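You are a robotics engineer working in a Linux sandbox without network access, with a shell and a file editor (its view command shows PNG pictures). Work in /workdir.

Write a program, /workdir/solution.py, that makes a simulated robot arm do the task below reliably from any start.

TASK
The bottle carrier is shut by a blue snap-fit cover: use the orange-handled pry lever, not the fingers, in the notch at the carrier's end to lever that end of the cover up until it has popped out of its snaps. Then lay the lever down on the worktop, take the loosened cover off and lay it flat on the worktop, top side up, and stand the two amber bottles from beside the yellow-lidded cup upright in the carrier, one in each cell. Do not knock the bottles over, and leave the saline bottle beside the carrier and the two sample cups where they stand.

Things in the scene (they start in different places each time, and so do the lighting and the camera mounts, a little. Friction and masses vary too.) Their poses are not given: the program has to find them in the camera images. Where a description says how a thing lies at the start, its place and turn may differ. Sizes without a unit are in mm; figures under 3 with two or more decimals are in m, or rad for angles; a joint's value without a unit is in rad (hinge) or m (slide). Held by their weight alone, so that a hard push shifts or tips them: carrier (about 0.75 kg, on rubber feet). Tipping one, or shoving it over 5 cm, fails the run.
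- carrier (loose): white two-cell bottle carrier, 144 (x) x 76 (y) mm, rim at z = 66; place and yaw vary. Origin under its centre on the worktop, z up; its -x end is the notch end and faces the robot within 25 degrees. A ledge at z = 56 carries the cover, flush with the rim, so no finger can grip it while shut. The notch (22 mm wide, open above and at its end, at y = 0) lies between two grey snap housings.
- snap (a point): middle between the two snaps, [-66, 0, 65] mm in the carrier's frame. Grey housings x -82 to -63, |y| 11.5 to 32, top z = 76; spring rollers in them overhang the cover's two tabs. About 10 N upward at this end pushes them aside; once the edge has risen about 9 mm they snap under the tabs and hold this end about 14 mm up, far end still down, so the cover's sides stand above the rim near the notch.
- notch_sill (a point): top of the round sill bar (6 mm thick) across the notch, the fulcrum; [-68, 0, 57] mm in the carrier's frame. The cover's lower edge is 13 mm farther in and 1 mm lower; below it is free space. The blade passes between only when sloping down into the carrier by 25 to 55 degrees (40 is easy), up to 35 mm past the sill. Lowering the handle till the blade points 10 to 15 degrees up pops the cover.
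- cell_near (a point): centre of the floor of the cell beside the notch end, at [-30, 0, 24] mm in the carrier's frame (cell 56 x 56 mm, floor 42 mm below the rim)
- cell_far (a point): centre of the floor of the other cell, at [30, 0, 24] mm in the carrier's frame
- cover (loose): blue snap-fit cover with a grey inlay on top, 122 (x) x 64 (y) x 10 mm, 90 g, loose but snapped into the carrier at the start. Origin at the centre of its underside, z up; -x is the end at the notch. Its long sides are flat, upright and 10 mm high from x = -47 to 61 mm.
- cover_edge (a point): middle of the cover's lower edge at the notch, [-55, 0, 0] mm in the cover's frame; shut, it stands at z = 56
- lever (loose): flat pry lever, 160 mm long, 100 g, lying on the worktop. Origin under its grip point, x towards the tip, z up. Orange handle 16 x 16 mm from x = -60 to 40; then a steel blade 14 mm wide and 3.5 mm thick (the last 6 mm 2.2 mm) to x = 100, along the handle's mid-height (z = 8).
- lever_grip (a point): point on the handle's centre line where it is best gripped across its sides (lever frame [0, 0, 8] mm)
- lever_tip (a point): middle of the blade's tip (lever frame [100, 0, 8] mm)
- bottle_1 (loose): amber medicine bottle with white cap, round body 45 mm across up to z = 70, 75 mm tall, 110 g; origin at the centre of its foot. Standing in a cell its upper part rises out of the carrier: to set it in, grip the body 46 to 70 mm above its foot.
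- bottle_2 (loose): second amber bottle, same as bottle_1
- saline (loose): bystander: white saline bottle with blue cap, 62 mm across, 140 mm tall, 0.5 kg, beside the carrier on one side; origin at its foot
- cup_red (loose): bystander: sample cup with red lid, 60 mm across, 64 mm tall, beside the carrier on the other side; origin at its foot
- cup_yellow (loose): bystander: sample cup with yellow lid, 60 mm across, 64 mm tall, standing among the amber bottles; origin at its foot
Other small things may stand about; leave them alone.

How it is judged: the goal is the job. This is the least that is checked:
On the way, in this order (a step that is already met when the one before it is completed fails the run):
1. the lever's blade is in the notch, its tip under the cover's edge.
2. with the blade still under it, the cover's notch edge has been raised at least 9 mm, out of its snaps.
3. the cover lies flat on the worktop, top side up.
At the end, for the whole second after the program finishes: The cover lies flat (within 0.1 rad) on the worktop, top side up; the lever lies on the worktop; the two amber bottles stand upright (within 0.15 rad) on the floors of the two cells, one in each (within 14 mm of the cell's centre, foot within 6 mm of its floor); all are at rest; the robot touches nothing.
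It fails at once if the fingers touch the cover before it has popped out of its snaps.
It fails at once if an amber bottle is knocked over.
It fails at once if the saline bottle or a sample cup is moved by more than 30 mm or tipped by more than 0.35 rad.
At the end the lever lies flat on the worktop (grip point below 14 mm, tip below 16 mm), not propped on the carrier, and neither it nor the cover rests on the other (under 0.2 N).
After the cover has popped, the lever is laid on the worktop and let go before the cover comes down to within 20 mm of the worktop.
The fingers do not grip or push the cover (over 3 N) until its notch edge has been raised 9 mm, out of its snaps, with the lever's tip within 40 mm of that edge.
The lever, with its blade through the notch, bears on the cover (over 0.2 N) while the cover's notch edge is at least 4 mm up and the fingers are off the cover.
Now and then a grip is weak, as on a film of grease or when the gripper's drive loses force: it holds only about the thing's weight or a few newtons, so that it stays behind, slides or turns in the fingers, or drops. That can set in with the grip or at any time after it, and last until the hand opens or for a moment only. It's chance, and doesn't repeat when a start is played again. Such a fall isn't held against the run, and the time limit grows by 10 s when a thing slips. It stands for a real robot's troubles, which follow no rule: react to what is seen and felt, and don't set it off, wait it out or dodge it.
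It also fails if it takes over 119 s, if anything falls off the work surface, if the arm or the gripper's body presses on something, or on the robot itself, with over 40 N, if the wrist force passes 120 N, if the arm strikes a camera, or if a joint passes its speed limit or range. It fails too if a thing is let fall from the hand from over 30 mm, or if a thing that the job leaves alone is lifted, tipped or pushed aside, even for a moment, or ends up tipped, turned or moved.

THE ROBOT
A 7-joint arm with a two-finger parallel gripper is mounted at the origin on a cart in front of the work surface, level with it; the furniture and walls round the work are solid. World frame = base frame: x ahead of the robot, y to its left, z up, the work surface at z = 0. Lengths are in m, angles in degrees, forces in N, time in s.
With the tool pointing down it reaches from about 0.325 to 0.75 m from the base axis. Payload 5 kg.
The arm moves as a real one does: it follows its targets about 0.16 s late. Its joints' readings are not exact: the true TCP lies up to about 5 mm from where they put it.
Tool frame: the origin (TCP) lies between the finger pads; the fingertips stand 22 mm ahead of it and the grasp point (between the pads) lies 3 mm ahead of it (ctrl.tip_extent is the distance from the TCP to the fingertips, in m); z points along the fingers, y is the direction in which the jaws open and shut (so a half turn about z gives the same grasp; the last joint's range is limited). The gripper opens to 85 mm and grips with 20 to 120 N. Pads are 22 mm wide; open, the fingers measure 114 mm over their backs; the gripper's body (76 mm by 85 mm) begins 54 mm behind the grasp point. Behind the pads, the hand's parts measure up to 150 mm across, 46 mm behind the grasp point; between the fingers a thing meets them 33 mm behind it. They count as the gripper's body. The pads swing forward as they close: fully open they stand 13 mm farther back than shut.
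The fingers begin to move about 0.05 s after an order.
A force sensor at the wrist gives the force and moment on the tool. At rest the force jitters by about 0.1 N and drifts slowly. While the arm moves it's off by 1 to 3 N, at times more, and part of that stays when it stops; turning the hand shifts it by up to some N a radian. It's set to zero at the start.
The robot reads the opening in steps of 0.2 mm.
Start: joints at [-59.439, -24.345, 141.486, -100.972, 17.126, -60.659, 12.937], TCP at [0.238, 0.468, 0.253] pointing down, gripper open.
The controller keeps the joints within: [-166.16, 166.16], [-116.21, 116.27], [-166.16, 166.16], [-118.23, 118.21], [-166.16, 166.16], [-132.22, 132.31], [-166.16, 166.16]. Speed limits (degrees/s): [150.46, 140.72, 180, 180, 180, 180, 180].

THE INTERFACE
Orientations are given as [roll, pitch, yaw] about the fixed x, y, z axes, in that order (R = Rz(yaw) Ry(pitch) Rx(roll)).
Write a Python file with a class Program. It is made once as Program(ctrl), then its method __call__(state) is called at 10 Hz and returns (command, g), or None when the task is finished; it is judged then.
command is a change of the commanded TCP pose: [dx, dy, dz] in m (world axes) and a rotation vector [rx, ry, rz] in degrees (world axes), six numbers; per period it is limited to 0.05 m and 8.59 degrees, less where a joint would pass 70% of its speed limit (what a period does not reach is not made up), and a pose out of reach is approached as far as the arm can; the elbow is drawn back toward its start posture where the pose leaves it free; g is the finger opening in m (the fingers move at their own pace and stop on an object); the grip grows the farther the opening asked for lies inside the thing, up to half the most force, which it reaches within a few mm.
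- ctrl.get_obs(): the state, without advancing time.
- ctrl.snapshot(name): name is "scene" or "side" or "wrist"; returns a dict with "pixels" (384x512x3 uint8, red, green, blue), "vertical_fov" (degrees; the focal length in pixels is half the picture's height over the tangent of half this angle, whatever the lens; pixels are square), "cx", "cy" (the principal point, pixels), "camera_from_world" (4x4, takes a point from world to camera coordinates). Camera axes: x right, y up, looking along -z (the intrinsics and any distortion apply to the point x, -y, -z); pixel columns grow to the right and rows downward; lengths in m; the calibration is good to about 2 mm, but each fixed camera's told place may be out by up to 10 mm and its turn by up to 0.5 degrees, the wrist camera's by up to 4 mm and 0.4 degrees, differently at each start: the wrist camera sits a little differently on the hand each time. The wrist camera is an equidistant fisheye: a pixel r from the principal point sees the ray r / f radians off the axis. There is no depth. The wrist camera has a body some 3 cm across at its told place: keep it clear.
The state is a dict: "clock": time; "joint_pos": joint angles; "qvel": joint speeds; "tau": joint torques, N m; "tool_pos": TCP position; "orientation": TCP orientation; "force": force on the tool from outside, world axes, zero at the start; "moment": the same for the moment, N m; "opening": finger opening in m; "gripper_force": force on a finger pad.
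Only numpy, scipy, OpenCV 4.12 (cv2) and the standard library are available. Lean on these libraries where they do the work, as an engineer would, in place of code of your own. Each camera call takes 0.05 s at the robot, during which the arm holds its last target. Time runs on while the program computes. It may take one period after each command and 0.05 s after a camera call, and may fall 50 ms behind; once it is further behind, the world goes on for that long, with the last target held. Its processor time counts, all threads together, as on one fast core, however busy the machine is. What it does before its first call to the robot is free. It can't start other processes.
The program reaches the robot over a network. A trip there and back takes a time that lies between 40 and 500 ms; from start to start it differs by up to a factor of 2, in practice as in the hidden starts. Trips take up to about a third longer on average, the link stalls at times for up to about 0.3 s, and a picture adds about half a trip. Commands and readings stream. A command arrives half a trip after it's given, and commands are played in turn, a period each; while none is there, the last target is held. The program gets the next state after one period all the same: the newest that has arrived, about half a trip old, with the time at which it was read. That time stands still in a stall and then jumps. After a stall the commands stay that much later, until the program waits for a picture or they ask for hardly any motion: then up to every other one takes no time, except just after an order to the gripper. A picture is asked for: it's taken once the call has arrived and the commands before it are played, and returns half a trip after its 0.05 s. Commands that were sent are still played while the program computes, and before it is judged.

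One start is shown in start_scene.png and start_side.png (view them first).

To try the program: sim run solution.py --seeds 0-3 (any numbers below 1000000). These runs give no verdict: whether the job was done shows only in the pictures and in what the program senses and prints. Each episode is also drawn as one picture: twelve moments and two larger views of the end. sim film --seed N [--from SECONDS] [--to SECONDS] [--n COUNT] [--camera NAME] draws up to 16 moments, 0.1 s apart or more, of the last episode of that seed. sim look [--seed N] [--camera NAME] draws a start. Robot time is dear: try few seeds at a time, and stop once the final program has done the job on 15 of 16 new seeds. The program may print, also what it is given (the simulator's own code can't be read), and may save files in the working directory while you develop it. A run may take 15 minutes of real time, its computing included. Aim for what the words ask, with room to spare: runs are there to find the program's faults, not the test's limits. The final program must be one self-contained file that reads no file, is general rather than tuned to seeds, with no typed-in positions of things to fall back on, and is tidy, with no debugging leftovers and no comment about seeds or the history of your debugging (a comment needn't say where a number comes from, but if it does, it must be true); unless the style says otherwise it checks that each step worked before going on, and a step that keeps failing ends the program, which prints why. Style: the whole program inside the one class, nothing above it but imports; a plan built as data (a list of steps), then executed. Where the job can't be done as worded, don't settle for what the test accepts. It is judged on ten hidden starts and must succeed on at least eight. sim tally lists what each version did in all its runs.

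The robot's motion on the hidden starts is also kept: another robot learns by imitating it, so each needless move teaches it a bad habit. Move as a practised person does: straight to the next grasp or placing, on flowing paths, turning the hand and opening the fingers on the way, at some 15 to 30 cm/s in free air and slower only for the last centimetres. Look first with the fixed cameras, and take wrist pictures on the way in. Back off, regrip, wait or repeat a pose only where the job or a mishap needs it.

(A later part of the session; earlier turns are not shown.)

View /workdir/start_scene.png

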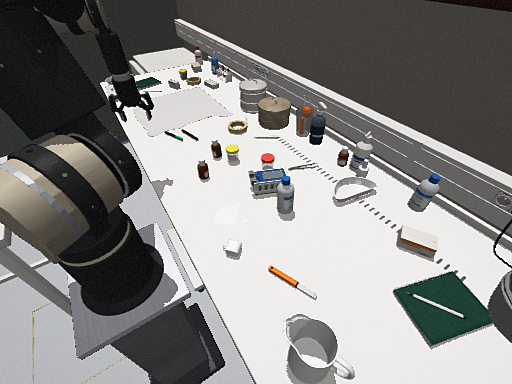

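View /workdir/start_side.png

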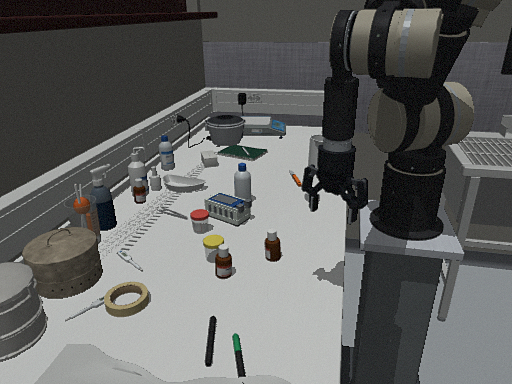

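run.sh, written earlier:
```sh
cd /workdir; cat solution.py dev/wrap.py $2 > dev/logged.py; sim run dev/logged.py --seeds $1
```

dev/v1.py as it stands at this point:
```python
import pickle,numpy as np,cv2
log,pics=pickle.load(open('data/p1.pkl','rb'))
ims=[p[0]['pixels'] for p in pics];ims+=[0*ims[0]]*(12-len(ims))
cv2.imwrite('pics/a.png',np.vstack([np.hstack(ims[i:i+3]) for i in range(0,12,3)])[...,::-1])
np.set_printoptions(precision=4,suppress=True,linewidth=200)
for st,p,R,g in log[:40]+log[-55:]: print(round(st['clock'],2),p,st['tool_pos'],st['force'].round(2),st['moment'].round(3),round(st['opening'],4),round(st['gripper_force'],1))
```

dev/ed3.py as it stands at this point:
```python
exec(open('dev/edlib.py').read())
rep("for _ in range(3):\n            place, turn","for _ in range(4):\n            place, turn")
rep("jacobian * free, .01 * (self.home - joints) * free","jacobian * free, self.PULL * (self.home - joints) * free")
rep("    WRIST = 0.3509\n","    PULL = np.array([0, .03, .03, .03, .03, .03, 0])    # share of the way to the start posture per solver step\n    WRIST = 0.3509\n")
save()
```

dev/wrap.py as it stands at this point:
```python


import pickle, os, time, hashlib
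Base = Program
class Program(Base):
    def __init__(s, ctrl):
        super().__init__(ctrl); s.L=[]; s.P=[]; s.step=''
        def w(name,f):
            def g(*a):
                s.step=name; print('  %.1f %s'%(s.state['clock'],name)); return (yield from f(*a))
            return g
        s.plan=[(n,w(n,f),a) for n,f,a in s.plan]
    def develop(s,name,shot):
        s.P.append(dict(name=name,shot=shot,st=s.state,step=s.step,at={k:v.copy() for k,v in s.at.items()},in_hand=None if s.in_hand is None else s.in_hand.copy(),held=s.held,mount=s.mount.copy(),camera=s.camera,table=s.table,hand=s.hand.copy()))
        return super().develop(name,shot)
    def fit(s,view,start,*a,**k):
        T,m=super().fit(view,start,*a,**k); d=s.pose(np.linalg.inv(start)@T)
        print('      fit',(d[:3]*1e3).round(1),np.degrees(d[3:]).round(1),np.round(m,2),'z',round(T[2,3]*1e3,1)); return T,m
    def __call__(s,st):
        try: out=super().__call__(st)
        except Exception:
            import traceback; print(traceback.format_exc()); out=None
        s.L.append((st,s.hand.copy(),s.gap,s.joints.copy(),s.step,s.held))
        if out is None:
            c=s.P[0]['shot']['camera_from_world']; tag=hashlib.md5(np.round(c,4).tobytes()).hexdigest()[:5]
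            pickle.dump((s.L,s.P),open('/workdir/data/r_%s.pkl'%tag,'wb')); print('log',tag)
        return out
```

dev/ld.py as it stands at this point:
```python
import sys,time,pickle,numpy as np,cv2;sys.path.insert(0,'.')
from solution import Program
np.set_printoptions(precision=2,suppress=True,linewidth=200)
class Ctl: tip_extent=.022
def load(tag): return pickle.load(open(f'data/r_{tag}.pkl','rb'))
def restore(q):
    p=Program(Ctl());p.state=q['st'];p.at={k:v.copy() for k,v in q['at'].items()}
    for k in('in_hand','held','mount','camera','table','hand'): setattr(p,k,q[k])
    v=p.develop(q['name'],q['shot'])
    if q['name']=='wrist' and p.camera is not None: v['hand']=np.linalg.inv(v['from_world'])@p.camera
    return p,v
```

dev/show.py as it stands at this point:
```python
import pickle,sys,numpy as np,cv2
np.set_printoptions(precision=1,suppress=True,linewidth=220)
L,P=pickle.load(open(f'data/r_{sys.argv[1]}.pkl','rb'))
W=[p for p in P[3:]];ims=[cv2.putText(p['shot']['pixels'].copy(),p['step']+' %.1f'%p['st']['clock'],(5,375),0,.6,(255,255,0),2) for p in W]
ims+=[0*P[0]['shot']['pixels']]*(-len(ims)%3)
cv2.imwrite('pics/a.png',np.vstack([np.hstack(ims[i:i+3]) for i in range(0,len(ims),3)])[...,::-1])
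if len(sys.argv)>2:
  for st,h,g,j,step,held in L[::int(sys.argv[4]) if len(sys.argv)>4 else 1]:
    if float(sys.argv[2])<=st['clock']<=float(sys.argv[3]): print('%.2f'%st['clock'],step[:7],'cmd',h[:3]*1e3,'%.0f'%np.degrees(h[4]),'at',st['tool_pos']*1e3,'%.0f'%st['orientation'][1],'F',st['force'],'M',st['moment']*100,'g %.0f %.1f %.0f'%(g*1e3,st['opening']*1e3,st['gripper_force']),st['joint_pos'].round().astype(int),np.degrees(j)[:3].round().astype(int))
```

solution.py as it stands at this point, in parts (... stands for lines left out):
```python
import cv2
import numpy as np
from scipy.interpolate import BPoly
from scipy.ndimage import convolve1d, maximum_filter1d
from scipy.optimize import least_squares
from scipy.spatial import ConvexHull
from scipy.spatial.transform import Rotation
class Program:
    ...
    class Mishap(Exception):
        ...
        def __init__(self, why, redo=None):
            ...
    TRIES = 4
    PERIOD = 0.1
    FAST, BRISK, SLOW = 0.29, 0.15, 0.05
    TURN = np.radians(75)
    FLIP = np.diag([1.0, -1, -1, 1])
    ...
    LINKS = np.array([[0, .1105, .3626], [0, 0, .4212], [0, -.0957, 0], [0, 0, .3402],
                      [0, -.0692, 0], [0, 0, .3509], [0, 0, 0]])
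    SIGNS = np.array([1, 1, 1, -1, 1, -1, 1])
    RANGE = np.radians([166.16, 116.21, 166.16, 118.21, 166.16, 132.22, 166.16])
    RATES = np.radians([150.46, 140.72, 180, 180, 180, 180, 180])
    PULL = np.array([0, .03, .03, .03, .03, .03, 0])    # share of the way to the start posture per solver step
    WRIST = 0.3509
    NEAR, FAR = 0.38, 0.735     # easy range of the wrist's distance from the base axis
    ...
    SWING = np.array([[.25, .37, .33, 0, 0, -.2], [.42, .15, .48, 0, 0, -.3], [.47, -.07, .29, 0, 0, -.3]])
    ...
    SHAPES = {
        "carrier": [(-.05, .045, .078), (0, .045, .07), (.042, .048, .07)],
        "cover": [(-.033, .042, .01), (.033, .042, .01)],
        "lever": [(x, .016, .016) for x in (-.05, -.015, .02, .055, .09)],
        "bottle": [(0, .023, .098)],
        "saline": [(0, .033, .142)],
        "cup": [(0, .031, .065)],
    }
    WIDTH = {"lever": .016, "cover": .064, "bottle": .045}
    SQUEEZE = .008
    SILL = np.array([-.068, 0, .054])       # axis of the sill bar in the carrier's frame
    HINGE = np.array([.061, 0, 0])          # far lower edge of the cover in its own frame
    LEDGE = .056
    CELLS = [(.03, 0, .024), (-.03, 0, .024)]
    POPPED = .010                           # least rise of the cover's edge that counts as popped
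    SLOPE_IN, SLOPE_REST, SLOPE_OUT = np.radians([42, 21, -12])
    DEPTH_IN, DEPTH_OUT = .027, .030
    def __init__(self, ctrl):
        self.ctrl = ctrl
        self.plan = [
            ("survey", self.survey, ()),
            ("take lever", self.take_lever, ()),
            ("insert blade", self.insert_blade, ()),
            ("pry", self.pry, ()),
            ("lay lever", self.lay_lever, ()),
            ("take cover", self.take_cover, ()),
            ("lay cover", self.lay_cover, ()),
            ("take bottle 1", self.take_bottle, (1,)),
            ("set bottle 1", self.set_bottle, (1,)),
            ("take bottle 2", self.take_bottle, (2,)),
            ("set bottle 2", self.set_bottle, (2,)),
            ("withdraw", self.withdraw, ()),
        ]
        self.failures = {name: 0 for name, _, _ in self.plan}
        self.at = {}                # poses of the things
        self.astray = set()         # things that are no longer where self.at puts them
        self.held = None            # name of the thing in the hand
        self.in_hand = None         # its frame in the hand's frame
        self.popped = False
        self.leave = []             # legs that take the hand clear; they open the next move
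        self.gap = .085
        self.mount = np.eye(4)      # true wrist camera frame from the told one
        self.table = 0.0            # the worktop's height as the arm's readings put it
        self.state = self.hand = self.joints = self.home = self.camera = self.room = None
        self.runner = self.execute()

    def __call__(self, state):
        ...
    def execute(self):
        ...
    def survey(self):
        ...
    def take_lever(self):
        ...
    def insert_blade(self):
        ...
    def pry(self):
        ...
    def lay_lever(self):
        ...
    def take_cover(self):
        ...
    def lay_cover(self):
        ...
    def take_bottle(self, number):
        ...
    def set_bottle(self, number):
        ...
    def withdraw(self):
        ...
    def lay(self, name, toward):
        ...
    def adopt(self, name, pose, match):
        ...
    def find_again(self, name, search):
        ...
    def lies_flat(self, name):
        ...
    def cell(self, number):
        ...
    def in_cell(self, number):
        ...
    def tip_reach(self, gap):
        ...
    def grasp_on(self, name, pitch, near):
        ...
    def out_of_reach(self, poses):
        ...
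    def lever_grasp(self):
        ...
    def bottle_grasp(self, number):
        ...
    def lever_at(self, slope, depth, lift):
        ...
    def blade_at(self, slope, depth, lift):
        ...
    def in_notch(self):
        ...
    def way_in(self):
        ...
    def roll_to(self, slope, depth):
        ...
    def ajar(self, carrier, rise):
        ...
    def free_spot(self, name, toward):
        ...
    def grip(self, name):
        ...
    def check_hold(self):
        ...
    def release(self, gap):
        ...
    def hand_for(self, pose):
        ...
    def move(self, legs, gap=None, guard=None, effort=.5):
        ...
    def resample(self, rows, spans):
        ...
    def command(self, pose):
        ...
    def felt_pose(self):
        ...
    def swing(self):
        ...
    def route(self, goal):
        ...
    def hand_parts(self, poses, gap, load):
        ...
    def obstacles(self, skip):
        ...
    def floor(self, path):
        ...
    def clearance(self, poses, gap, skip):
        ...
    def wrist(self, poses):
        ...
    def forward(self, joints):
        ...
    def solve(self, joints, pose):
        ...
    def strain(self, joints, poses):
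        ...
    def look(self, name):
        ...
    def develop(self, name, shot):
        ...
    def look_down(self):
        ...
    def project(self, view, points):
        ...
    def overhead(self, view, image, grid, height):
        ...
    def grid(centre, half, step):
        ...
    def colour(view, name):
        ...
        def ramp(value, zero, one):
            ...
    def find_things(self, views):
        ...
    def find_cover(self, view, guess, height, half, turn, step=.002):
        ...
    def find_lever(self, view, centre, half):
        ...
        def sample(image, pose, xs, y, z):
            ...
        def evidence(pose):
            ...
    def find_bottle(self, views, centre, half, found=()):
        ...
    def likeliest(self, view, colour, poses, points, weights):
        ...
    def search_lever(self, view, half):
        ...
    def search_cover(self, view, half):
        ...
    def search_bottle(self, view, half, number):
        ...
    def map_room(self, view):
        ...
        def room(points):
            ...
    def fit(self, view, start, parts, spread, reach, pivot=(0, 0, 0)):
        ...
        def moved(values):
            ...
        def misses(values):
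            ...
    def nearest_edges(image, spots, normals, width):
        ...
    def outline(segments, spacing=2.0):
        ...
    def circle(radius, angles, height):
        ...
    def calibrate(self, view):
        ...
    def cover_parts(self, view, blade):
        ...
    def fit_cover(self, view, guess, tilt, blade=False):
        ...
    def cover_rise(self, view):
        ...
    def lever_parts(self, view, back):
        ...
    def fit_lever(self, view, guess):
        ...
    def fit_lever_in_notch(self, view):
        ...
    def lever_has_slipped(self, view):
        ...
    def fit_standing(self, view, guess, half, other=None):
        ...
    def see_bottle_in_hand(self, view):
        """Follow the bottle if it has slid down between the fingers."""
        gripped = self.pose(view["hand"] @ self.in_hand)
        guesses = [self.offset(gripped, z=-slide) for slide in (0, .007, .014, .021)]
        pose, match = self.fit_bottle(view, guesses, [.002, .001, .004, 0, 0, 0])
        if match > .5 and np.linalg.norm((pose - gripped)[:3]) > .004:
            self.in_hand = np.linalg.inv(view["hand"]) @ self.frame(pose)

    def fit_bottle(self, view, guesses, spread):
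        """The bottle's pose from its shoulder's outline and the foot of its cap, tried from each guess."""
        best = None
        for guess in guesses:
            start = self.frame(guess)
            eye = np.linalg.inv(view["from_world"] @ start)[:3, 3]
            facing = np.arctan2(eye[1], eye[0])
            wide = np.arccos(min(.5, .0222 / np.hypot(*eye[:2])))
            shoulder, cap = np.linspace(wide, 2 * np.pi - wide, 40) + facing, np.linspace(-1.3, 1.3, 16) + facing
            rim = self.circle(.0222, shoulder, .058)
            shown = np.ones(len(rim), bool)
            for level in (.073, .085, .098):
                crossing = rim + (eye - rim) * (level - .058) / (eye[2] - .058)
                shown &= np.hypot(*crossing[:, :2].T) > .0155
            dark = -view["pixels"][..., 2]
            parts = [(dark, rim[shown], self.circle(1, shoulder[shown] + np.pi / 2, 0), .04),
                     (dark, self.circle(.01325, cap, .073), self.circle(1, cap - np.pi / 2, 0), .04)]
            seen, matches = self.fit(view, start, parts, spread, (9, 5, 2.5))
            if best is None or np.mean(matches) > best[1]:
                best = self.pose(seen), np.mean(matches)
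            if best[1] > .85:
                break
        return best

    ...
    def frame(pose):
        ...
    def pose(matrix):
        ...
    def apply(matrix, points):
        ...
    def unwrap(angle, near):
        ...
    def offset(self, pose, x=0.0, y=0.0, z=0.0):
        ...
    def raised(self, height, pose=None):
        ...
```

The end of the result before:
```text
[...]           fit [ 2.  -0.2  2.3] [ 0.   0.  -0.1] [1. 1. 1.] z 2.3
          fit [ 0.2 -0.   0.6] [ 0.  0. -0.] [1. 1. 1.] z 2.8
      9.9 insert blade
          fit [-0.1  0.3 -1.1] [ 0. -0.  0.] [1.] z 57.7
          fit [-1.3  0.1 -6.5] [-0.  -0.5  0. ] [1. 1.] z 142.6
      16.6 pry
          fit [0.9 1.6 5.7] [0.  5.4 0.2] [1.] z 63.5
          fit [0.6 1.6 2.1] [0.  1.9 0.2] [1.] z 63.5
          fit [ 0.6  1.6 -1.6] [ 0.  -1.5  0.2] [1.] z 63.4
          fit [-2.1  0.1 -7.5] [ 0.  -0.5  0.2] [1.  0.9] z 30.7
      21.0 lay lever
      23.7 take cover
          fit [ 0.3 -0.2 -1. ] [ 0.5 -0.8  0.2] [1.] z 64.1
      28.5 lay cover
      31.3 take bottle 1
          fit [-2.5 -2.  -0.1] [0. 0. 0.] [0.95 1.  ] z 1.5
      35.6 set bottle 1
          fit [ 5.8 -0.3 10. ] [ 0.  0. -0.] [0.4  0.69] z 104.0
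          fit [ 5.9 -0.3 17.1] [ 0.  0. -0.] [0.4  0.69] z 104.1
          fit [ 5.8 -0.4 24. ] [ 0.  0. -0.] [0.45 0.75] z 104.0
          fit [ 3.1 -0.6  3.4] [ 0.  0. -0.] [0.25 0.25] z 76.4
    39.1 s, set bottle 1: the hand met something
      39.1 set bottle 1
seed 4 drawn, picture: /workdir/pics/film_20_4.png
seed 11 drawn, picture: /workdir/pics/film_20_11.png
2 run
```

```bash
cd /workdir && sim film --seed 11 --from 33.5 --to 39.6 --n 12 --camera wrist; sim film --seed 4 --from 43 --to 50 --n 12 --camera side
```

View /workdir/pics/film_20_11.png

```text
picture: /workdir/pics/part_0_11.png
picture: /workdir/pics/part_1_4.png
```

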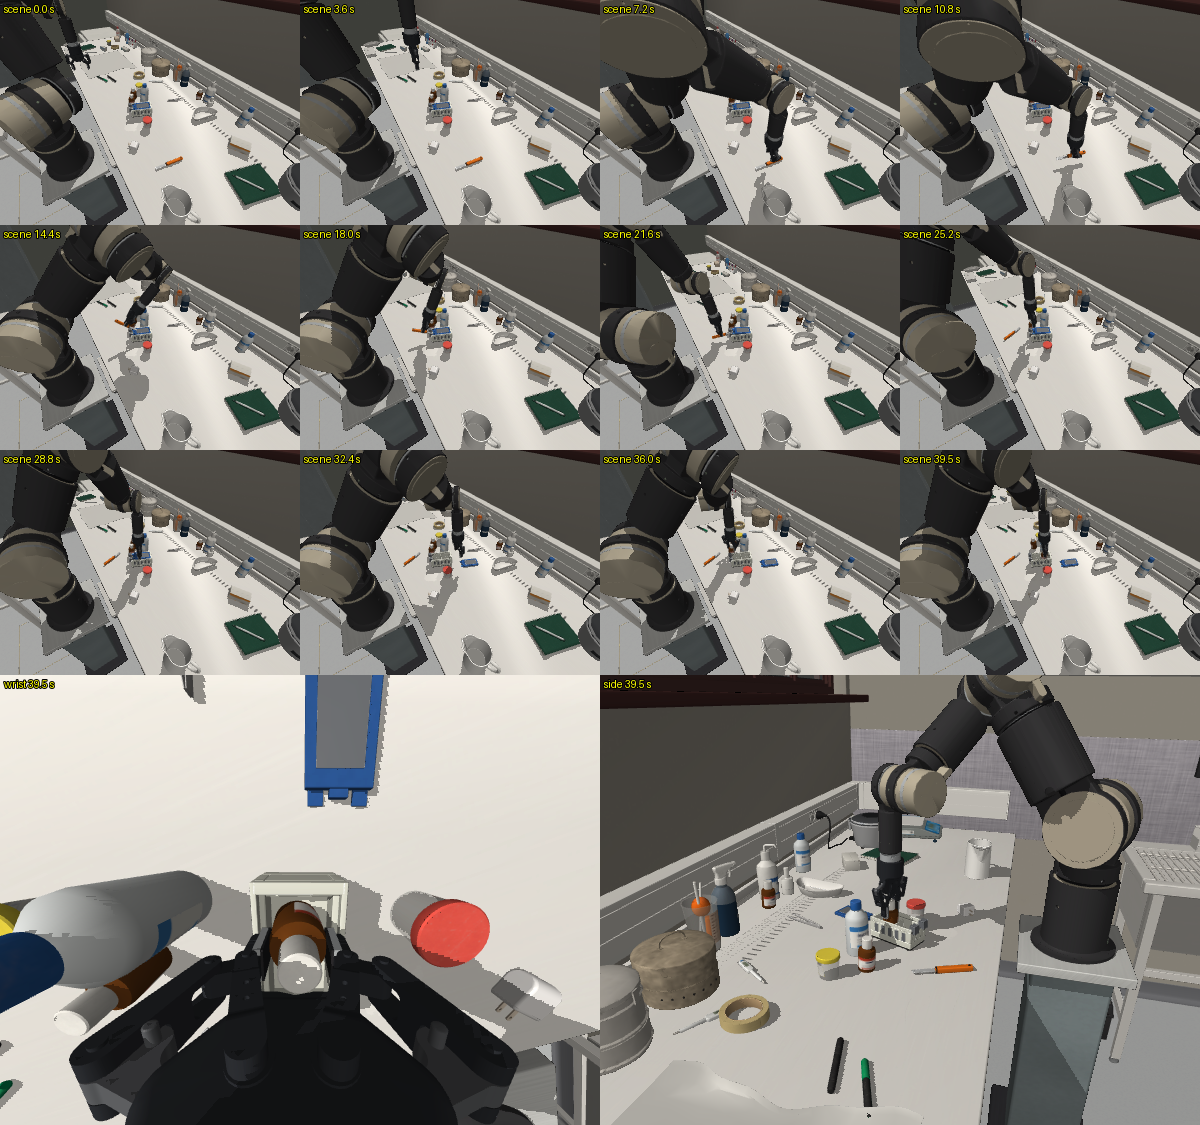

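```bash
cd /workdir && cat > dev/t12.py <<'EOF'
exec(open('dev/ld.py').read())
from scipy.optimize import least_squares
V=[]
for tag in '1f0e5 da940 1e1b9'.split():
    L,P=load(tag)
    for q in P[3:]:
        p,v=restore(q)
        if q['step'].startswith('take bottle'):
            a,m=p.fit_standing(v,np.r_[p.at[q['step'][5:]][:2],p.table],.04);a[2]=p.table;V.append((v,p.frame(a),0));last=a
        if q['step'].startswith('set bottle'):
            r=p.pose(v['hand']@p.in_hand);a,m=p.fit_bottle(v,[r],[.006,.002,0,0,0,0]);V.append((v,p.frame(a),1))
            print(tag,'in-hand x',(np.linalg.inv(p.frame(r))@p.frame(a))[:3,3]*1e3,'hover said',(np.linalg.inv(p.frame(np.r_[p.at[q['step'][4:]][:5],r[5]-p.hand[5]+[l for l in L if l[5]==q['step'][4:]][0][1][5]]))@p.frame(last))[:3,3]*1e3)
def pts(v,T,x,i,e=0):
    R,H,rc,zc=x[:4];eye=np.linalg.inv(v['from_world']@T)[:3,3];f=np.arctan2(eye[1],eye[0])
    return p.apply(T,np.vstack([p.circle(R,f+np.r_[np.linspace(1.3,2.,8),np.linspace(-2.,-1.3,8)]+e,H),p.circle(rc,f+np.linspace(-1.3,1.3,20)-e,zc)])+np.r_[x[4+2*i:6+2*i],0])
x=np.r_[.0222,.058,.01325,.073,np.zeros(2*len(V))]
for w in(4,2.5,2,2):
    E=[];W=[]
    for i,(v,T,h) in enumerate(V):
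        a=p.project(v,pts(v,T,x,i));t=p.project(v,pts(v,T,x,i,.01))-a;n=t[:,::-1]*[-1,1]/np.linalg.norm(t,axis=1)[:,None]
        e,s=p.nearest_edges(-v['pixels'][...,2],a,n,w);E.append((e,n));W.append(s>.04)
    r=least_squares(lambda x:np.concatenate([((p.project(v,pts(v,T,x,i))-E[i][0])*E[i][1]).sum(1)*W[i] for i,(v,T,h) in enumerate(V)]),x,x_scale=1e-3,loss='soft_l1',f_scale=.5);x=r.x
    print(x[:4]*1e3,r.fun.std())
print(x[4:].reshape(-1,2)*1e3,[h for _,_,h in V]);print(r.fun.reshape(len(V),-1).round(1))
ims=[]
for i,(v,T,h) in enumerate(V):
    if h:
        im=(255*np.clip(cv2.resize(v['raw'][130:330,176:336],None,fx=3,fy=3,interpolation=cv2.INTER_CUBIC)/255,0,1)**.6).astype('u1')
        for q in p.project(v,pts(v,T,x,i)): cv2.circle(im,tuple(((q-[176,130]+.5)*3).astype(int).tolist()),1,(0,255,0),-1)
        ims.append(im)
cv2.imwrite('pics/a.png',np.vstack([np.hstack(ims[:3]),np.hstack(ims[3:6])])[...,::-1])
EOF
python3 dev/t12.py
```

View /workdir/pics/a.png

```text
1f0e5 in-hand x [5.81 0.22 0.  ] hover said [3.88 0.02 0.39]
1f0e5 in-hand x [2.61 0.28 0.  ] hover said [-0.2  -0.23 -1.59]
da940 in-hand x [ 6.58 -0.53  0.  ] hover said [ 5.31 -1.75  1.17]
da940 in-hand x [1.12 0.25 0.  ] hover said [-1.24  0.41 -3.7 ]
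1e1b9 in-hand x [ 8.89  0.19 -0.  ] hover said [ 5.97  0.58 -0.72]
1e1b9 in-hand x [ 7.15 -0.11  0.  ] hover said [ 5.15 -0.83  1.5 ]
[21.49 63.68 12.95 74.61] 1.0521571064126887
[21.24 65.8  12.8  75.85] 0.680178491890559
[21.37 64.8  12.89 75.04] 0.5668773306053346
[21.3  65.38 12.84 75.47] 0.5672689885996389
[[ 0.97 -0.48]
 [ 1.5   0.06]
 [ 1.27 -0.59]
 [ 1.62  0.13]
 [ 1.34  0.13]
 [ 1.49 -0.14]
 [ 1.03  0.68]
 [ 1.59 -0.24]
 [ 1.71 -0.36]
 [ 2.16 -0.05]
 [ 1.22 -0.37]
 [ 1.18 -0.23]
 [ 1.48 -0.07]] [0, 1, 0, 1, 0, 1, 0, 1, 0, 1, 0, 0, 1]
[[ 0.1  0.2  0.1  0.1  0.2  0.2  0.  -0.1 -0.5 -0.5 -0.4 -0.3 -0.2 -0.2  0.   0.2  0.   0.2 -0.2 -0.1 -0.3 -0.1 -0.1 -0.1 -0.2 -0.1 -0.1  0.   0.   0.3  0.3  0.4  0.3  0.4  0.6  0.4]
 [ 0.2 -0.5 -1.5 -2.7 -2.  -0.   0.  -0.  -1.2 -1.7  0.  -0.1 -0.  -3.1 -2.2 -1.3  0.1 -0.2 -0.1 -0.1  0.  -0.2 -0.1 -0.   0.   0.1 -0.1  0.1  0.3  0.1  0.  -0.1 -0.2  0.   0.1  0.2]
 [-0.1 -0.1  0.1  0.2  0.4  0.5  0.6  0.5  0.8  0.8  0.6  0.4  0.6  0.1  0.2 -0.   0.6  0.3  0.2  0.1  0.  -0.  -0.1 -0.  -0.3 -0.1 -0.3 -0.1 -0.2 -0.1 -0.1 -0.2 -0.2  0.1  0.2  0.5]
 [-1.7 -2.2 -2.7 -0.  -0.   0.  -0.  -0.   1.7 -0.   0.   1.9  0.  -0.  -0.   0.   0.2  0.   0.   0.1  0.2  0.1 -0.   0.1  0.   0.2  0.   0.1 -0.2 -0.1 -0.1 -0.2 -0.4 -0.7 -0.7 -0.5]
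 [ 0.1  0.1  0.3  0.1 -0.1  0.  -0.3 -0.4 -0.2 -0.1 -0.1 -0.  -0.  -0.  -0.   0.2  0.3  0.2  0.4 -0.   0.  -0.  -0.1  0.  -0.3  0.1  0.1 -0.1 -0.   0.  -0.1 -0.1  0.2  0.5  0.5  0.3]
 [ 0.8 -1.3 -2.4 -0.  -0.  -0.   0.  -0.   0.   0.   0.   0.  -0.  -1.8 -0.6  0.2  0.  -0.  -0.  -0.1 -0.2 -0.2 -0.1 -0.  -0.1  0.1  0.2  0.2  0.1  0.2  0.1 -0.1 -0.2 -0.1 -0.2 -0. ]
 [-0.4 -0.3 -0.2  0.4  0.1  0.3  0.6  0.7  0.6  0.5  0.3  0.1 -0.1 -0.1 -0.4 -0.5  0.2  0.3 -0.  -0.1  0.1 -0.2 -0.3 -0.2 -0.2 -0.3 -0.1 -0.2 -0.3  0.1 -0.1 -0.1  0.1  0.2  0.2  0.5]
 [ 0.  -0.   0.   0.   0.   1.2 -0.  -0.   2.   2.4  0.   0.  -0.   0.   0.  -0.  -0.3 -0.3 -0.4 -0.3  0.1 -0.1  0.1  0.3  0.1  0.2  0.   0.1  0.1  0.2  0.  -0.2 -0.4 -0.6 -0.6 -0.7]
 [ 0.4  0.4  0.5  0.5  0.5  0.4  0.2 -0.2 -0.6 -0.4 -0.2 -0.2 -0.1 -0.1 -0.  -0.  -0.1 -0.5 -0.5 -0.5 -0.4 -0.2 -0.2 -0.  -0.1  0.   0.   0.2  0.3  0.2  0.3  0.3  0.3  0.3  0.6  0.6]
 [ 2.8  2.1  0.7 -1.1  0.   0.1  0.   0.   0.  -0.   0.8  0.  -2.5 -1.2  0.4  0.9 -0.3 -0.6 -0.5 -0.4 -0.5 -0.1 -0.1  0.1  0.3  0.4  0.5  0.4  0.4  0.3  0.2  0.1 -0.4 -0.2 -0.4 -0.4]
 [ 0.5  0.3  0.4  0.2  0.1  0.   0.  -0.1 -0.5 -0.6 -0.4 -0.1 -0.   0.1  0.2  0.2  0.1  0.1  0.1 -0.2 -0.1 -0.1 -0.2 -0.  -0.1 -0.  -0.   0.   0.   0.2  0.2  0.1  0.3  0.4  0.6  0.7]
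 [ 0.4  0.3  0.2  0.3  0.1  0.1 -0.2 -0.2 -0.6 -0.3 -0.1 -0.3  0.1  0.   0.2  0.2  0.3  0.  -0.1  0.2 -0.  -0.   0.  -0.1 -0.3 -0.1 -0.1  0.1  0.1  0.   0.1  0.3  0.1  0.6  0.5  0.5]
 [ 1.2 -0.3 -1.4 -2.8  2.1  0.7 -0.  -0.  -0.   0.  -0.   0.1  0.  -1.8 -0.6  0.3  0.3 -0.  -0.1 -0.2 -0.1 -0.1 -0.1  0.  -0.   0.1  0.  -0.   0.1 -0.1  0.  -0.1 -0.   0.1  0.1  0.3]]
```

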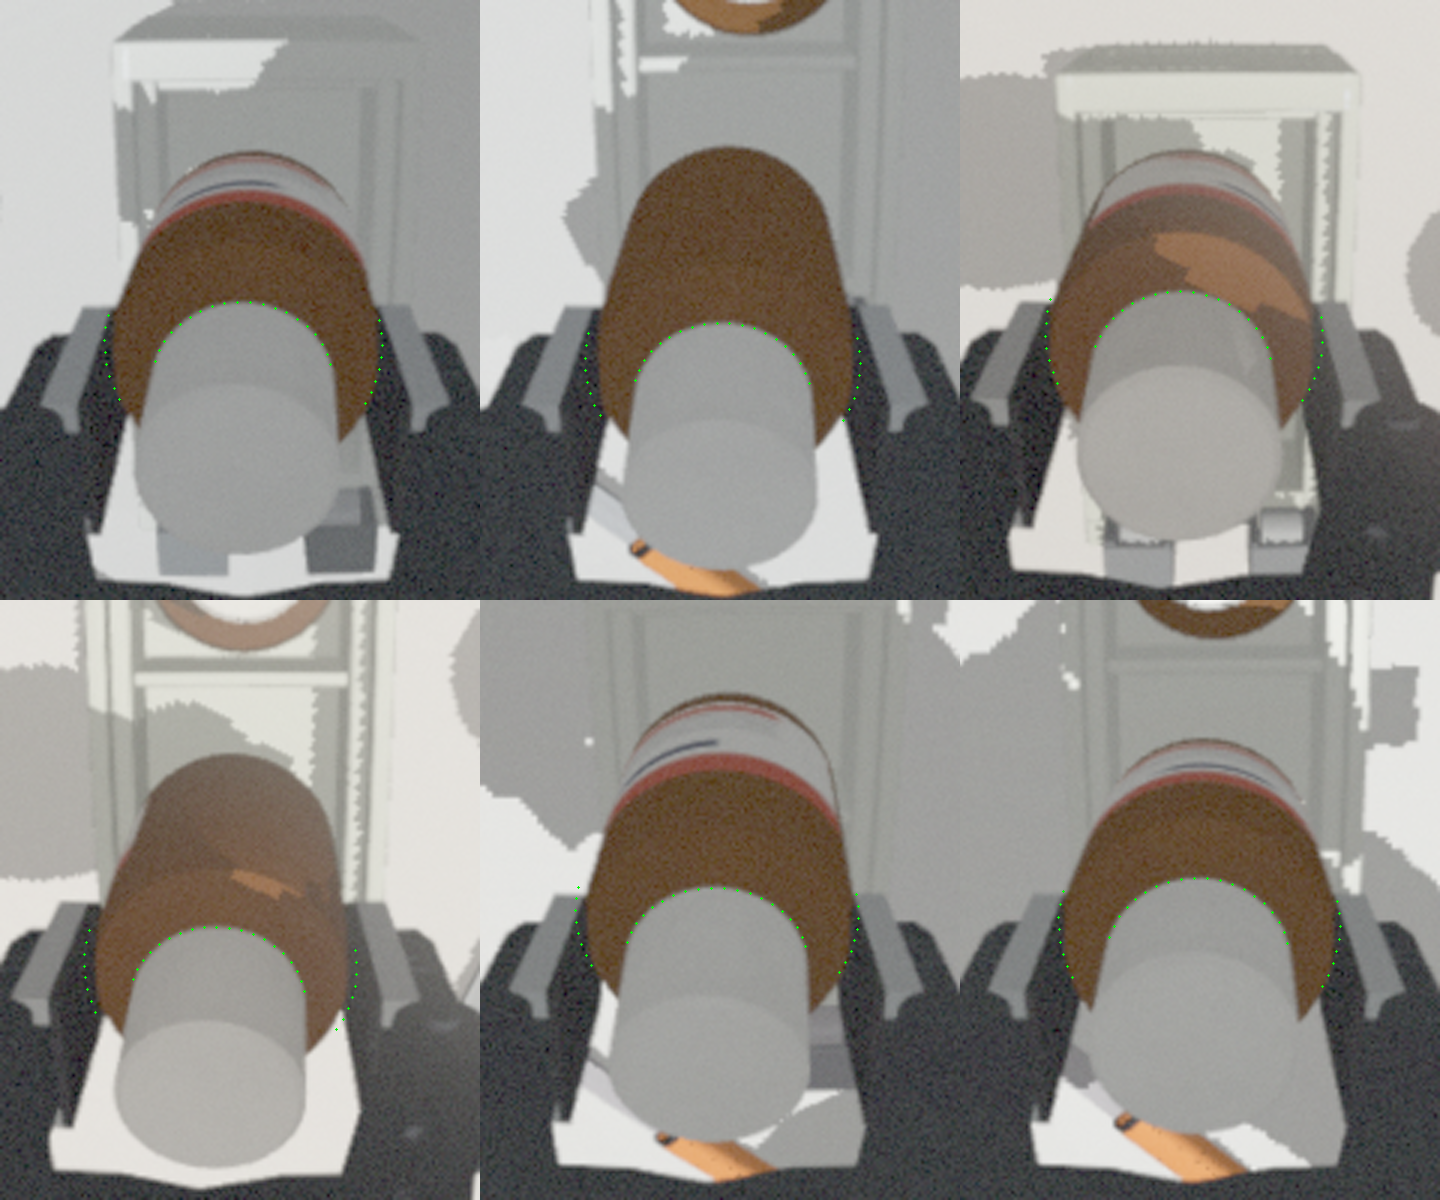

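```bash
cd /workdir && cat > dev/t13.py <<'EOF'
exec(open('dev/ld.py').read())
from scipy.optimize import least_squares
V=[];k=-1
for tag in '1f0e5 da940 1e1b9'.split():
    L,P=load(tag)
    for q in P[3:]:
        p,v=restore(q)
        if q['step'].startswith('take bottle'):
            a,m=p.fit_standing(v,np.r_[p.at[q['step'][5:]][:2],p.table],.04);a[2]=p.table;last=(v,p.frame(a))
        if q['step'].startswith('set bottle'):
            k+=1;i=[j for j,l in enumerate(L) if l[5]==q['step'][4:]][0];st=[l[0] for l in L[i-12:i] if l[0]['opening']>.045][-1];p.state=st;H=p.frame(p.felt_pose())
            ih=np.linalg.inv(H)@last[1];T=v['hand']@ih;T[:3,3]-=v['hand'][:3,1]*ih[1,3];print(ih[:3,3]*1e3)
            V+=[(*last,k,0),(v,T,k,1)]
def pts(v,T,x,i,h,e=0):
    R,H,rc,zc=x[:4];eye=np.linalg.inv(v['from_world']@T)[:3,3];f=np.arctan2(eye[1],eye[0])
    d=np.r_[x[4+2*i:6+2*i],0]
    if h: u=T[:3,:3].T@v['hand'][:3,1];d=d-u*(u@d)
    return p.apply(T,np.vstack([p.circle(R,f+np.r_[np.linspace(1.4,2.2,8),np.linspace(-2.2,-1.4,8)]+e,H),p.circle(rc,f+np.linspace(-1.3,1.3,20)-e,zc)])+d)
x=np.r_[.0222,.058,.01325,.073,np.zeros(len(V))]
for w in(6,4,2.5,2,2):
    E=[];W=[]
    for v,T,i,h in V:
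        a=p.project(v,pts(v,T,x,i,h));t=p.project(v,pts(v,T,x,i,h,.01))-a;n=t[:,::-1]*[-1,1]/np.linalg.norm(t,axis=1)[:,None]
        e,s=p.nearest_edges(-v['pixels'][...,2],a,n,w)
        if h: e2,s2=p.nearest_edges(v['pixels'][...,0]-v['pixels'][...,2],a,n,w);e[:16]=e2[:16];s[:16]=s2[:16]
        E.append((e,n));W.append(s>.03)
    r=least_squares(lambda x:np.concatenate([((p.project(v,pts(v,T,x,i,h))-E[j][0])*E[j][1]).sum(1)*W[j] for j,(v,T,i,h) in enumerate(V)]),x,x_scale=1e-3,loss='soft_l1',f_scale=.5);x=r.x
    print(x[:4]*1e3,r.fun.std())
print(x[4:].reshape(-1,2)*1e3);print(r.fun.reshape(len(V),-1)[:,::2].round(1))
EOF
python3 dev/t13.py
```

```text
[  6.01  -0.58 -65.23]
[  1.11  -0.51 -68.69]
[  4.78  -2.12 -66.05]
[ -1.69   0.26 -70.61]
[ 17.98   1.04 -67.06]
[  6.7   -0.4  -65.08]
[21.82 57.31 13.83 65.64] 0.6998874207468986
[21.63 58.53 13.86 65.66] 0.5995805925553958
[21.61 58.64 13.86 65.67] 0.6048108385500433
[21.6  58.66 13.86 65.68] 0.6057464484845223
[21.6  58.67 13.86 65.67] 0.6060271414041674
[[-2.3   0.9 ]
 [-2.5   1.09]
 [-2.16 -0.09]
 [-2.36 -1.51]
 [-4.07  0.83]
 [-2.38  0.51]]
[[-0.9 -0.3  0.1  0.3 -0.1 -0.2 -0.5 -0.9 -0.1 -0.1  0.   0.2  0.2  0.4  0.5  0.6  0.5  0.4]
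 [ 0.2  0.9 -0.4  0.  -0.8 -0.4  0.3  0.6 -1.  -1.1 -0.9 -0.7 -0.3 -0.2  0.1  0.2  0.3  0.7]
 [-0.8 -0.1  0.6  0.8  0.7  0.9  0.5 -0.2  0.2 -0.  -0.2 -0.2 -0.4 -0.4 -0.3 -0.2 -0.4 -0. ]
 [ 0.2  0.9 -0.1  1.6  1.7  1.9  1.2  1.2 -0.7 -1.  -0.7 -0.6 -0.4 -0.1  0.3  0.7  0.7  1. ]
 [-0.7 -0.2 -0.2 -0.  -0.5 -0.4 -0.5 -0.8  0.  -0.  -0.5 -0.7 -1.  -0.7 -0.8 -0.9 -0.7 -0.3]
 [-0.1  0.5  0.2 -0.3 -0.  -0.1 -0.1  0.6  1.   0.9  0.9  0.9  0.9  1.   0.6  0.3 -0.2 -0.4]
 [-1.3 -0.3  0.7  1.   1.1  0.8  0.2 -0.8 -0.  -0.   0.2 -0.2  0.1  0.1 -0.   0.1  0.2  0.1]
 [-0.8 -0.  -1.2  0.6  1.3  1.5  0.8  0.8 -0.9 -1.4 -1.1 -1.1 -0.8 -0.7 -0.2  0.1  0.3  0.7]
 [-0.5  0.   0.4  0.3 -0.7 -0.3 -0.5 -0.9 -0.2 -0.7 -0.5 -0.3 -0.2 -0.   0.1  0.1  0.1  0.2]
 [-0.   0.1 -0.2  0.1 -1.4 -0.9 -0.1  0.9 -0.5 -0.9 -0.8 -0.3  0.3  0.6  0.8  0.9  0.7  0.7]
 [-0.7 -0.3 -0.2 -0.  -0.4 -0.5 -0.5 -0.7  0.1 -0.3 -0.1 -0.  -0.3 -0.2  0.  -0.  -0.1  0.2]
 [-0.3  0.5 -0.3 -0.7 -1.  -0.3 -0.2  0.5  0.3 -0.  -0.   0.2  0.3  0.3  0.3  0.2  0.1  0.1]]
```

```bash
cd /workdir && cat > dev/ed8.py <<'EOF'
exec(open('dev/edlib.py').read())
rep('''[.002, .001, .004, 0, 0, 0])
        if match > .5 and np.linalg.norm((pose - gripped)[:3]) > .004:''','''[.0002, .001, .006, 0, 0, 0])
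        if match > .5 and pose[2] < gripped[2] - .005:''')
rep(".0222",".022")
rep("self.circle(.01325, cap, .073)","self.circle(.0135, cap, .07)")
rep("for level in (.073,","for level in (.07,")
rep('''            dark = -view["pixels"][..., 2]
            parts = [(dark, rim[shown]''','''            parts = [(body, rim[shown]''')
rep('''tried from each guess."""
''','''tried from each guess."""
        dark = -view["pixels"][..., 2]
        body = dark + view["pixels"][..., 0] if self.held else dark     # amber against the black pads
''')
save()
EOF
python3 dev/ed8.py
python3 - <<'EOF'
s=open('/workdir/dev/wrap.py').read()
s=s[:s.index("    def __call__")]+'''    def __call__(s,st):
        try: out=super().__call__(st)
        except Exception:
            import traceback; print(traceback.format_exc()); out=None
        s.L.append((st,s.hand.copy(),s.gap,s.joints.copy(),s.step,s.held))
        if not hasattr(s,'f'):
            c=s.P[0]['shot']['camera_from_world']; tag=hashlib.md5(np.round(c,4).tobytes()).hexdigest()[:5]
            s.f=open('/workdir/data/q_%s.pkl'%tag,'wb'); print('log',tag); s.n=0
        pickle.dump((s.L[-1],s.P[s.n:]),s.f); s.n=len(s.P); s.f.flush()
        if s.held and st['gripper_force']<20 and s.L[-2][0]['gripper_force']>=20: print('      WEAK %.1f'%st['clock'],s.held,st['gripper_force'],st['opening'])
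        return out
'''
s=s.replace("print('      fit',(d[:3]*1e3).round(1),np.degrees(d[3:]).round(1),np.round(m,2),'z',round(T[2,3]*1e3,1))","(min(m)<.7 or os.path.exists('/workdir/dev/verbose')) and print('      fit',(d[:3]*1e3).round(1),np.degrees(d[3:]).round(1),np.round(m,2),'z',round(T[2,3]*1e3,1))")
open('/workdir/dev/wrap.py','w').write(s)
s=open('/workdir/dev/ld.py').read()
s=s.replace("def load(tag): return pickle.load(open(f'data/r_{tag}.pkl','rb'))",'''import os
def load(tag):
    if not os.path.exists(f'data/q_{tag}.pkl'): return pickle.load(open(f'data/r_{tag}.pkl','rb'))
    f=open(f'data/q_{tag}.pkl','rb');L=[];P=[]
    try:
        while 1: l,p=pickle.load(f);L.append(l);P+=p
    except EOFError: return L,P''')
open('/workdir/dev/ld.py','w').write(s)
s=open('/workdir/dev/show.py').read()
s=s.replace("import pickle,sys,numpy as np,cv2","exec(open('dev/ld.py').read())").replace("pickle.load(open(f'data/r_{sys.argv[1]}.pkl','rb'))","load(sys.argv[1])")
open('/workdir/dev/show.py','w').write(s)
EOF
touch dev/verbose; python3 dev/t9.py | grep "take\|e [12] \[" | grep -v set;  bash dev/run.sh 4,11
```

```text
seed 4: ran (52.68 s, 0.23 s of it while the program computed)
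  peaks (forces smoothed over 0.04 s; joint_speed as a share of its limit): {'wrist_N': 32.76, 'joint_speed': 0.49}
  printed:
      0.0 survey
          fit [ 0.   2.5 -2.9] [0.  0.  0.2] [1.] z 371.7
      1.2 take lever
    log 7d207
          fit [ 1.5 -0.1  1.9] [0.  0.  0.1] [1. 1. 1.] z 1.9
          fit [ 0.1 -0.   0.4] [0. 0. 0.] [1. 1. 1.] z 2.3
      8.4 insert blade
          fit [ 0.2  1.  -0.4] [-0.   0.   2.3] [1.] z 57.9
          fit [-1.4  0.2 -7.6] [ 0.  -0.6  0.1] [1. 1.] z 140.6
      13.6 pry
          fit [-4.   1.2  6.5] [-0.   6.1  0.4] [0.81] z 64.4
          fit [1.9 1.1 2.6] [0.  2.4 0.2] [1.] z 64.0
          fit [ 1.9  1.1 -1.1] [ 0.  -1.   0.2] [1.] z 64.0
          fit [-1.5  0.2 -7.5] [-0.  -0.8  0.1] [1. 1.] z 30.9
      18.2 lay lever
      20.8 take cover
          fit [ 0.1 -0.2 -0.8] [-0.2 -0.9  0.2] [1.] z 64.4
      25.4 lay cover
      28.3 take bottle 1
          fit [-2.8  1.2 -0.1] [0. 0. 0.] [0.4  0.31] z 1.9
    30.5 s, take bottle 1: bottle 1 is not under the hand
      30.5 take bottle 1
          fit [0. 0. 0.] [0. 0. 0.] [0. 0.] z 26.1
          fit [-0.5  1.2 -0.1] [0. 0. 0.] [0.96 0.38] z 2.0
          fit [-4.3 -0.8  0.3] [0. 0. 0.] [1. 1.] z 2.3
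      35.2 set bottle 1
          fit [ 0.1 -0.6 -2.9] [-0.  0. -0.] [0.35 1.  ] z 89.9
          fit [ 0.  -0.6  4. ] [-0.  0. -0.] [0.35 1.  ] z 89.7
          fit [ 0.  -0.6 11. ] [-0.  0. -0.] [0.35 1.  ] z 89.8
          fit [ 0.  -0.6 18.1] [-0.  0. -0.] [0.35 1.  ] z 89.8
      39.9 take bottle 2
          fit [-3.5  0.4  0.2] [0. 0. 0.] [1. 1.] z 2.2
      44.9 set bottle 2
          fit [ 0.1  0.3 -3.1] [ 0.  0. -0.] [0.65 1.  ] z 88.9
          fit [0.1 0.3 3.8] [ 0.  0. -0.] [0.7 1. ] z 88.9
          fit [ 0.1  0.3 10.8] [ 0.  0. -0.] [0.7 1. ] z 88.9
          fit [ 0.   0.3 17.8] [ 0.  0. -0.] [0.75 1.  ] z 88.9
      49.5 withdraw
          fit [0.4 0.5 2.3] [0. 0. 0.] [0.85 0.38] z 28.3
          fit [-2.7  3.  -0. ] [0. 0. 0.] [1. 1.] z 26.0
    Done.
seed 11: ran (51.68 s, 0.24 s of it while the program computed)
  peaks (forces smoothed over 0.04 s; joint_speed as a share of its limit): {'wrist_N': 45.6, 'joint_speed': 0.49}
  printed:
      0.0 survey
          fit [ 1.  -1.7 -2. ] [-0.  -0.1 -0. ] [1.] z 373.7
      1.3 take lever
    log 9aaf5
          fit [ 2.  -0.2  2.3] [ 0.   0.  -0.1] [1. 1. 1.] z 2.3
          fit [ 0.2 -0.   0.6] [ 0.  0. -0.] [1. 1. 1.] z 2.8
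      9.9 insert blade
          fit [-0.1  0.3 -1.1] [ 0. -0.  0.] [1.] z 57.7
          fit [-1.3  0.1 -6.5] [-0.  -0.5  0. ] [1. 1.] z 142.6
      16.6 pry
          fit [0.9 1.6 5.7] [0.  5.4 0.2] [1.] z 63.5
          fit [0.6 1.6 2.1] [0.  1.9 0.2] [1.] z 63.5
          fit [ 0.6  1.6 -1.6] [ 0.  -1.5  0.2] [1.] z 63.4
          fit [-2.1  0.1 -7.5] [ 0.  -0.5  0.2] [1.  0.9] z 30.7
      21.0 lay lever
      23.7 take cover
          fit [ 0.3 -0.2 -1. ] [ 0.5 -0.8  0.2] [1.] z 64.1
      28.5 lay cover
      31.3 take bottle 1
          fit [-3.5 -2.5  0. ] [0. 0. 0.] [1. 1.] z 1.6
      35.6 set bottle 1
          fit [-0.  -0.5 -1.1] [-0.  0. -0.] [0.4 1. ] z 93.0
          fit [-0.  -0.5  5.9] [-0.  0. -0.] [0.5 1. ] z 92.9
          fit [-0.  -0.5 12.9] [-0.  0. -0.] [0.5 1. ] z 92.9
          fit [-0.7 -0.4 18.1] [-0.  0. -0.] [0.4 1. ] z 91.2
      39.7 take bottle 2
          fit [-3.2  0.5 -0.1] [0. 0. 0.] [1.   0.94] z 1.4
      43.9 set bottle 2
          fit [-0.   0.5 -2.9] [ 0.  0. -0.] [0.72 1.  ] z 88.4
      48.3 withdraw
          fit [-0.1  2.4  0. ] [0. 0. 0.] [0.88 0.75] z 25.6
          fit [-3.6  1.6  0.2] [0. 0. 0.] [1. 1.] z 25.7
    Done.
seed 4 drawn, picture: /workdir/pics/film_22_4.png
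seed 11 drawn, picture: /workdir/pics/film_22_11.png
2 run
Traceback (most recent call last):
  File "/workdir/dev/t9.py", line 18, in <module>
    n=q['step'][5:];r=p.spot_bottle(v,p.at[n],.04);t=time.process_time();a,m=p.fit_bottle(v,[r],[.01,.01,.001,0,0,0]);print(tag,n,(p.at[n]-a)[:2]*1e3,(a-r)[:3]*1e3,m,time.process_time()-t)
                      ^^^^^^^^^^^^^
AttributeError: 'Program' object has no attribute 'spot_bottle'. Did you mean: 'set_bottle'?
```

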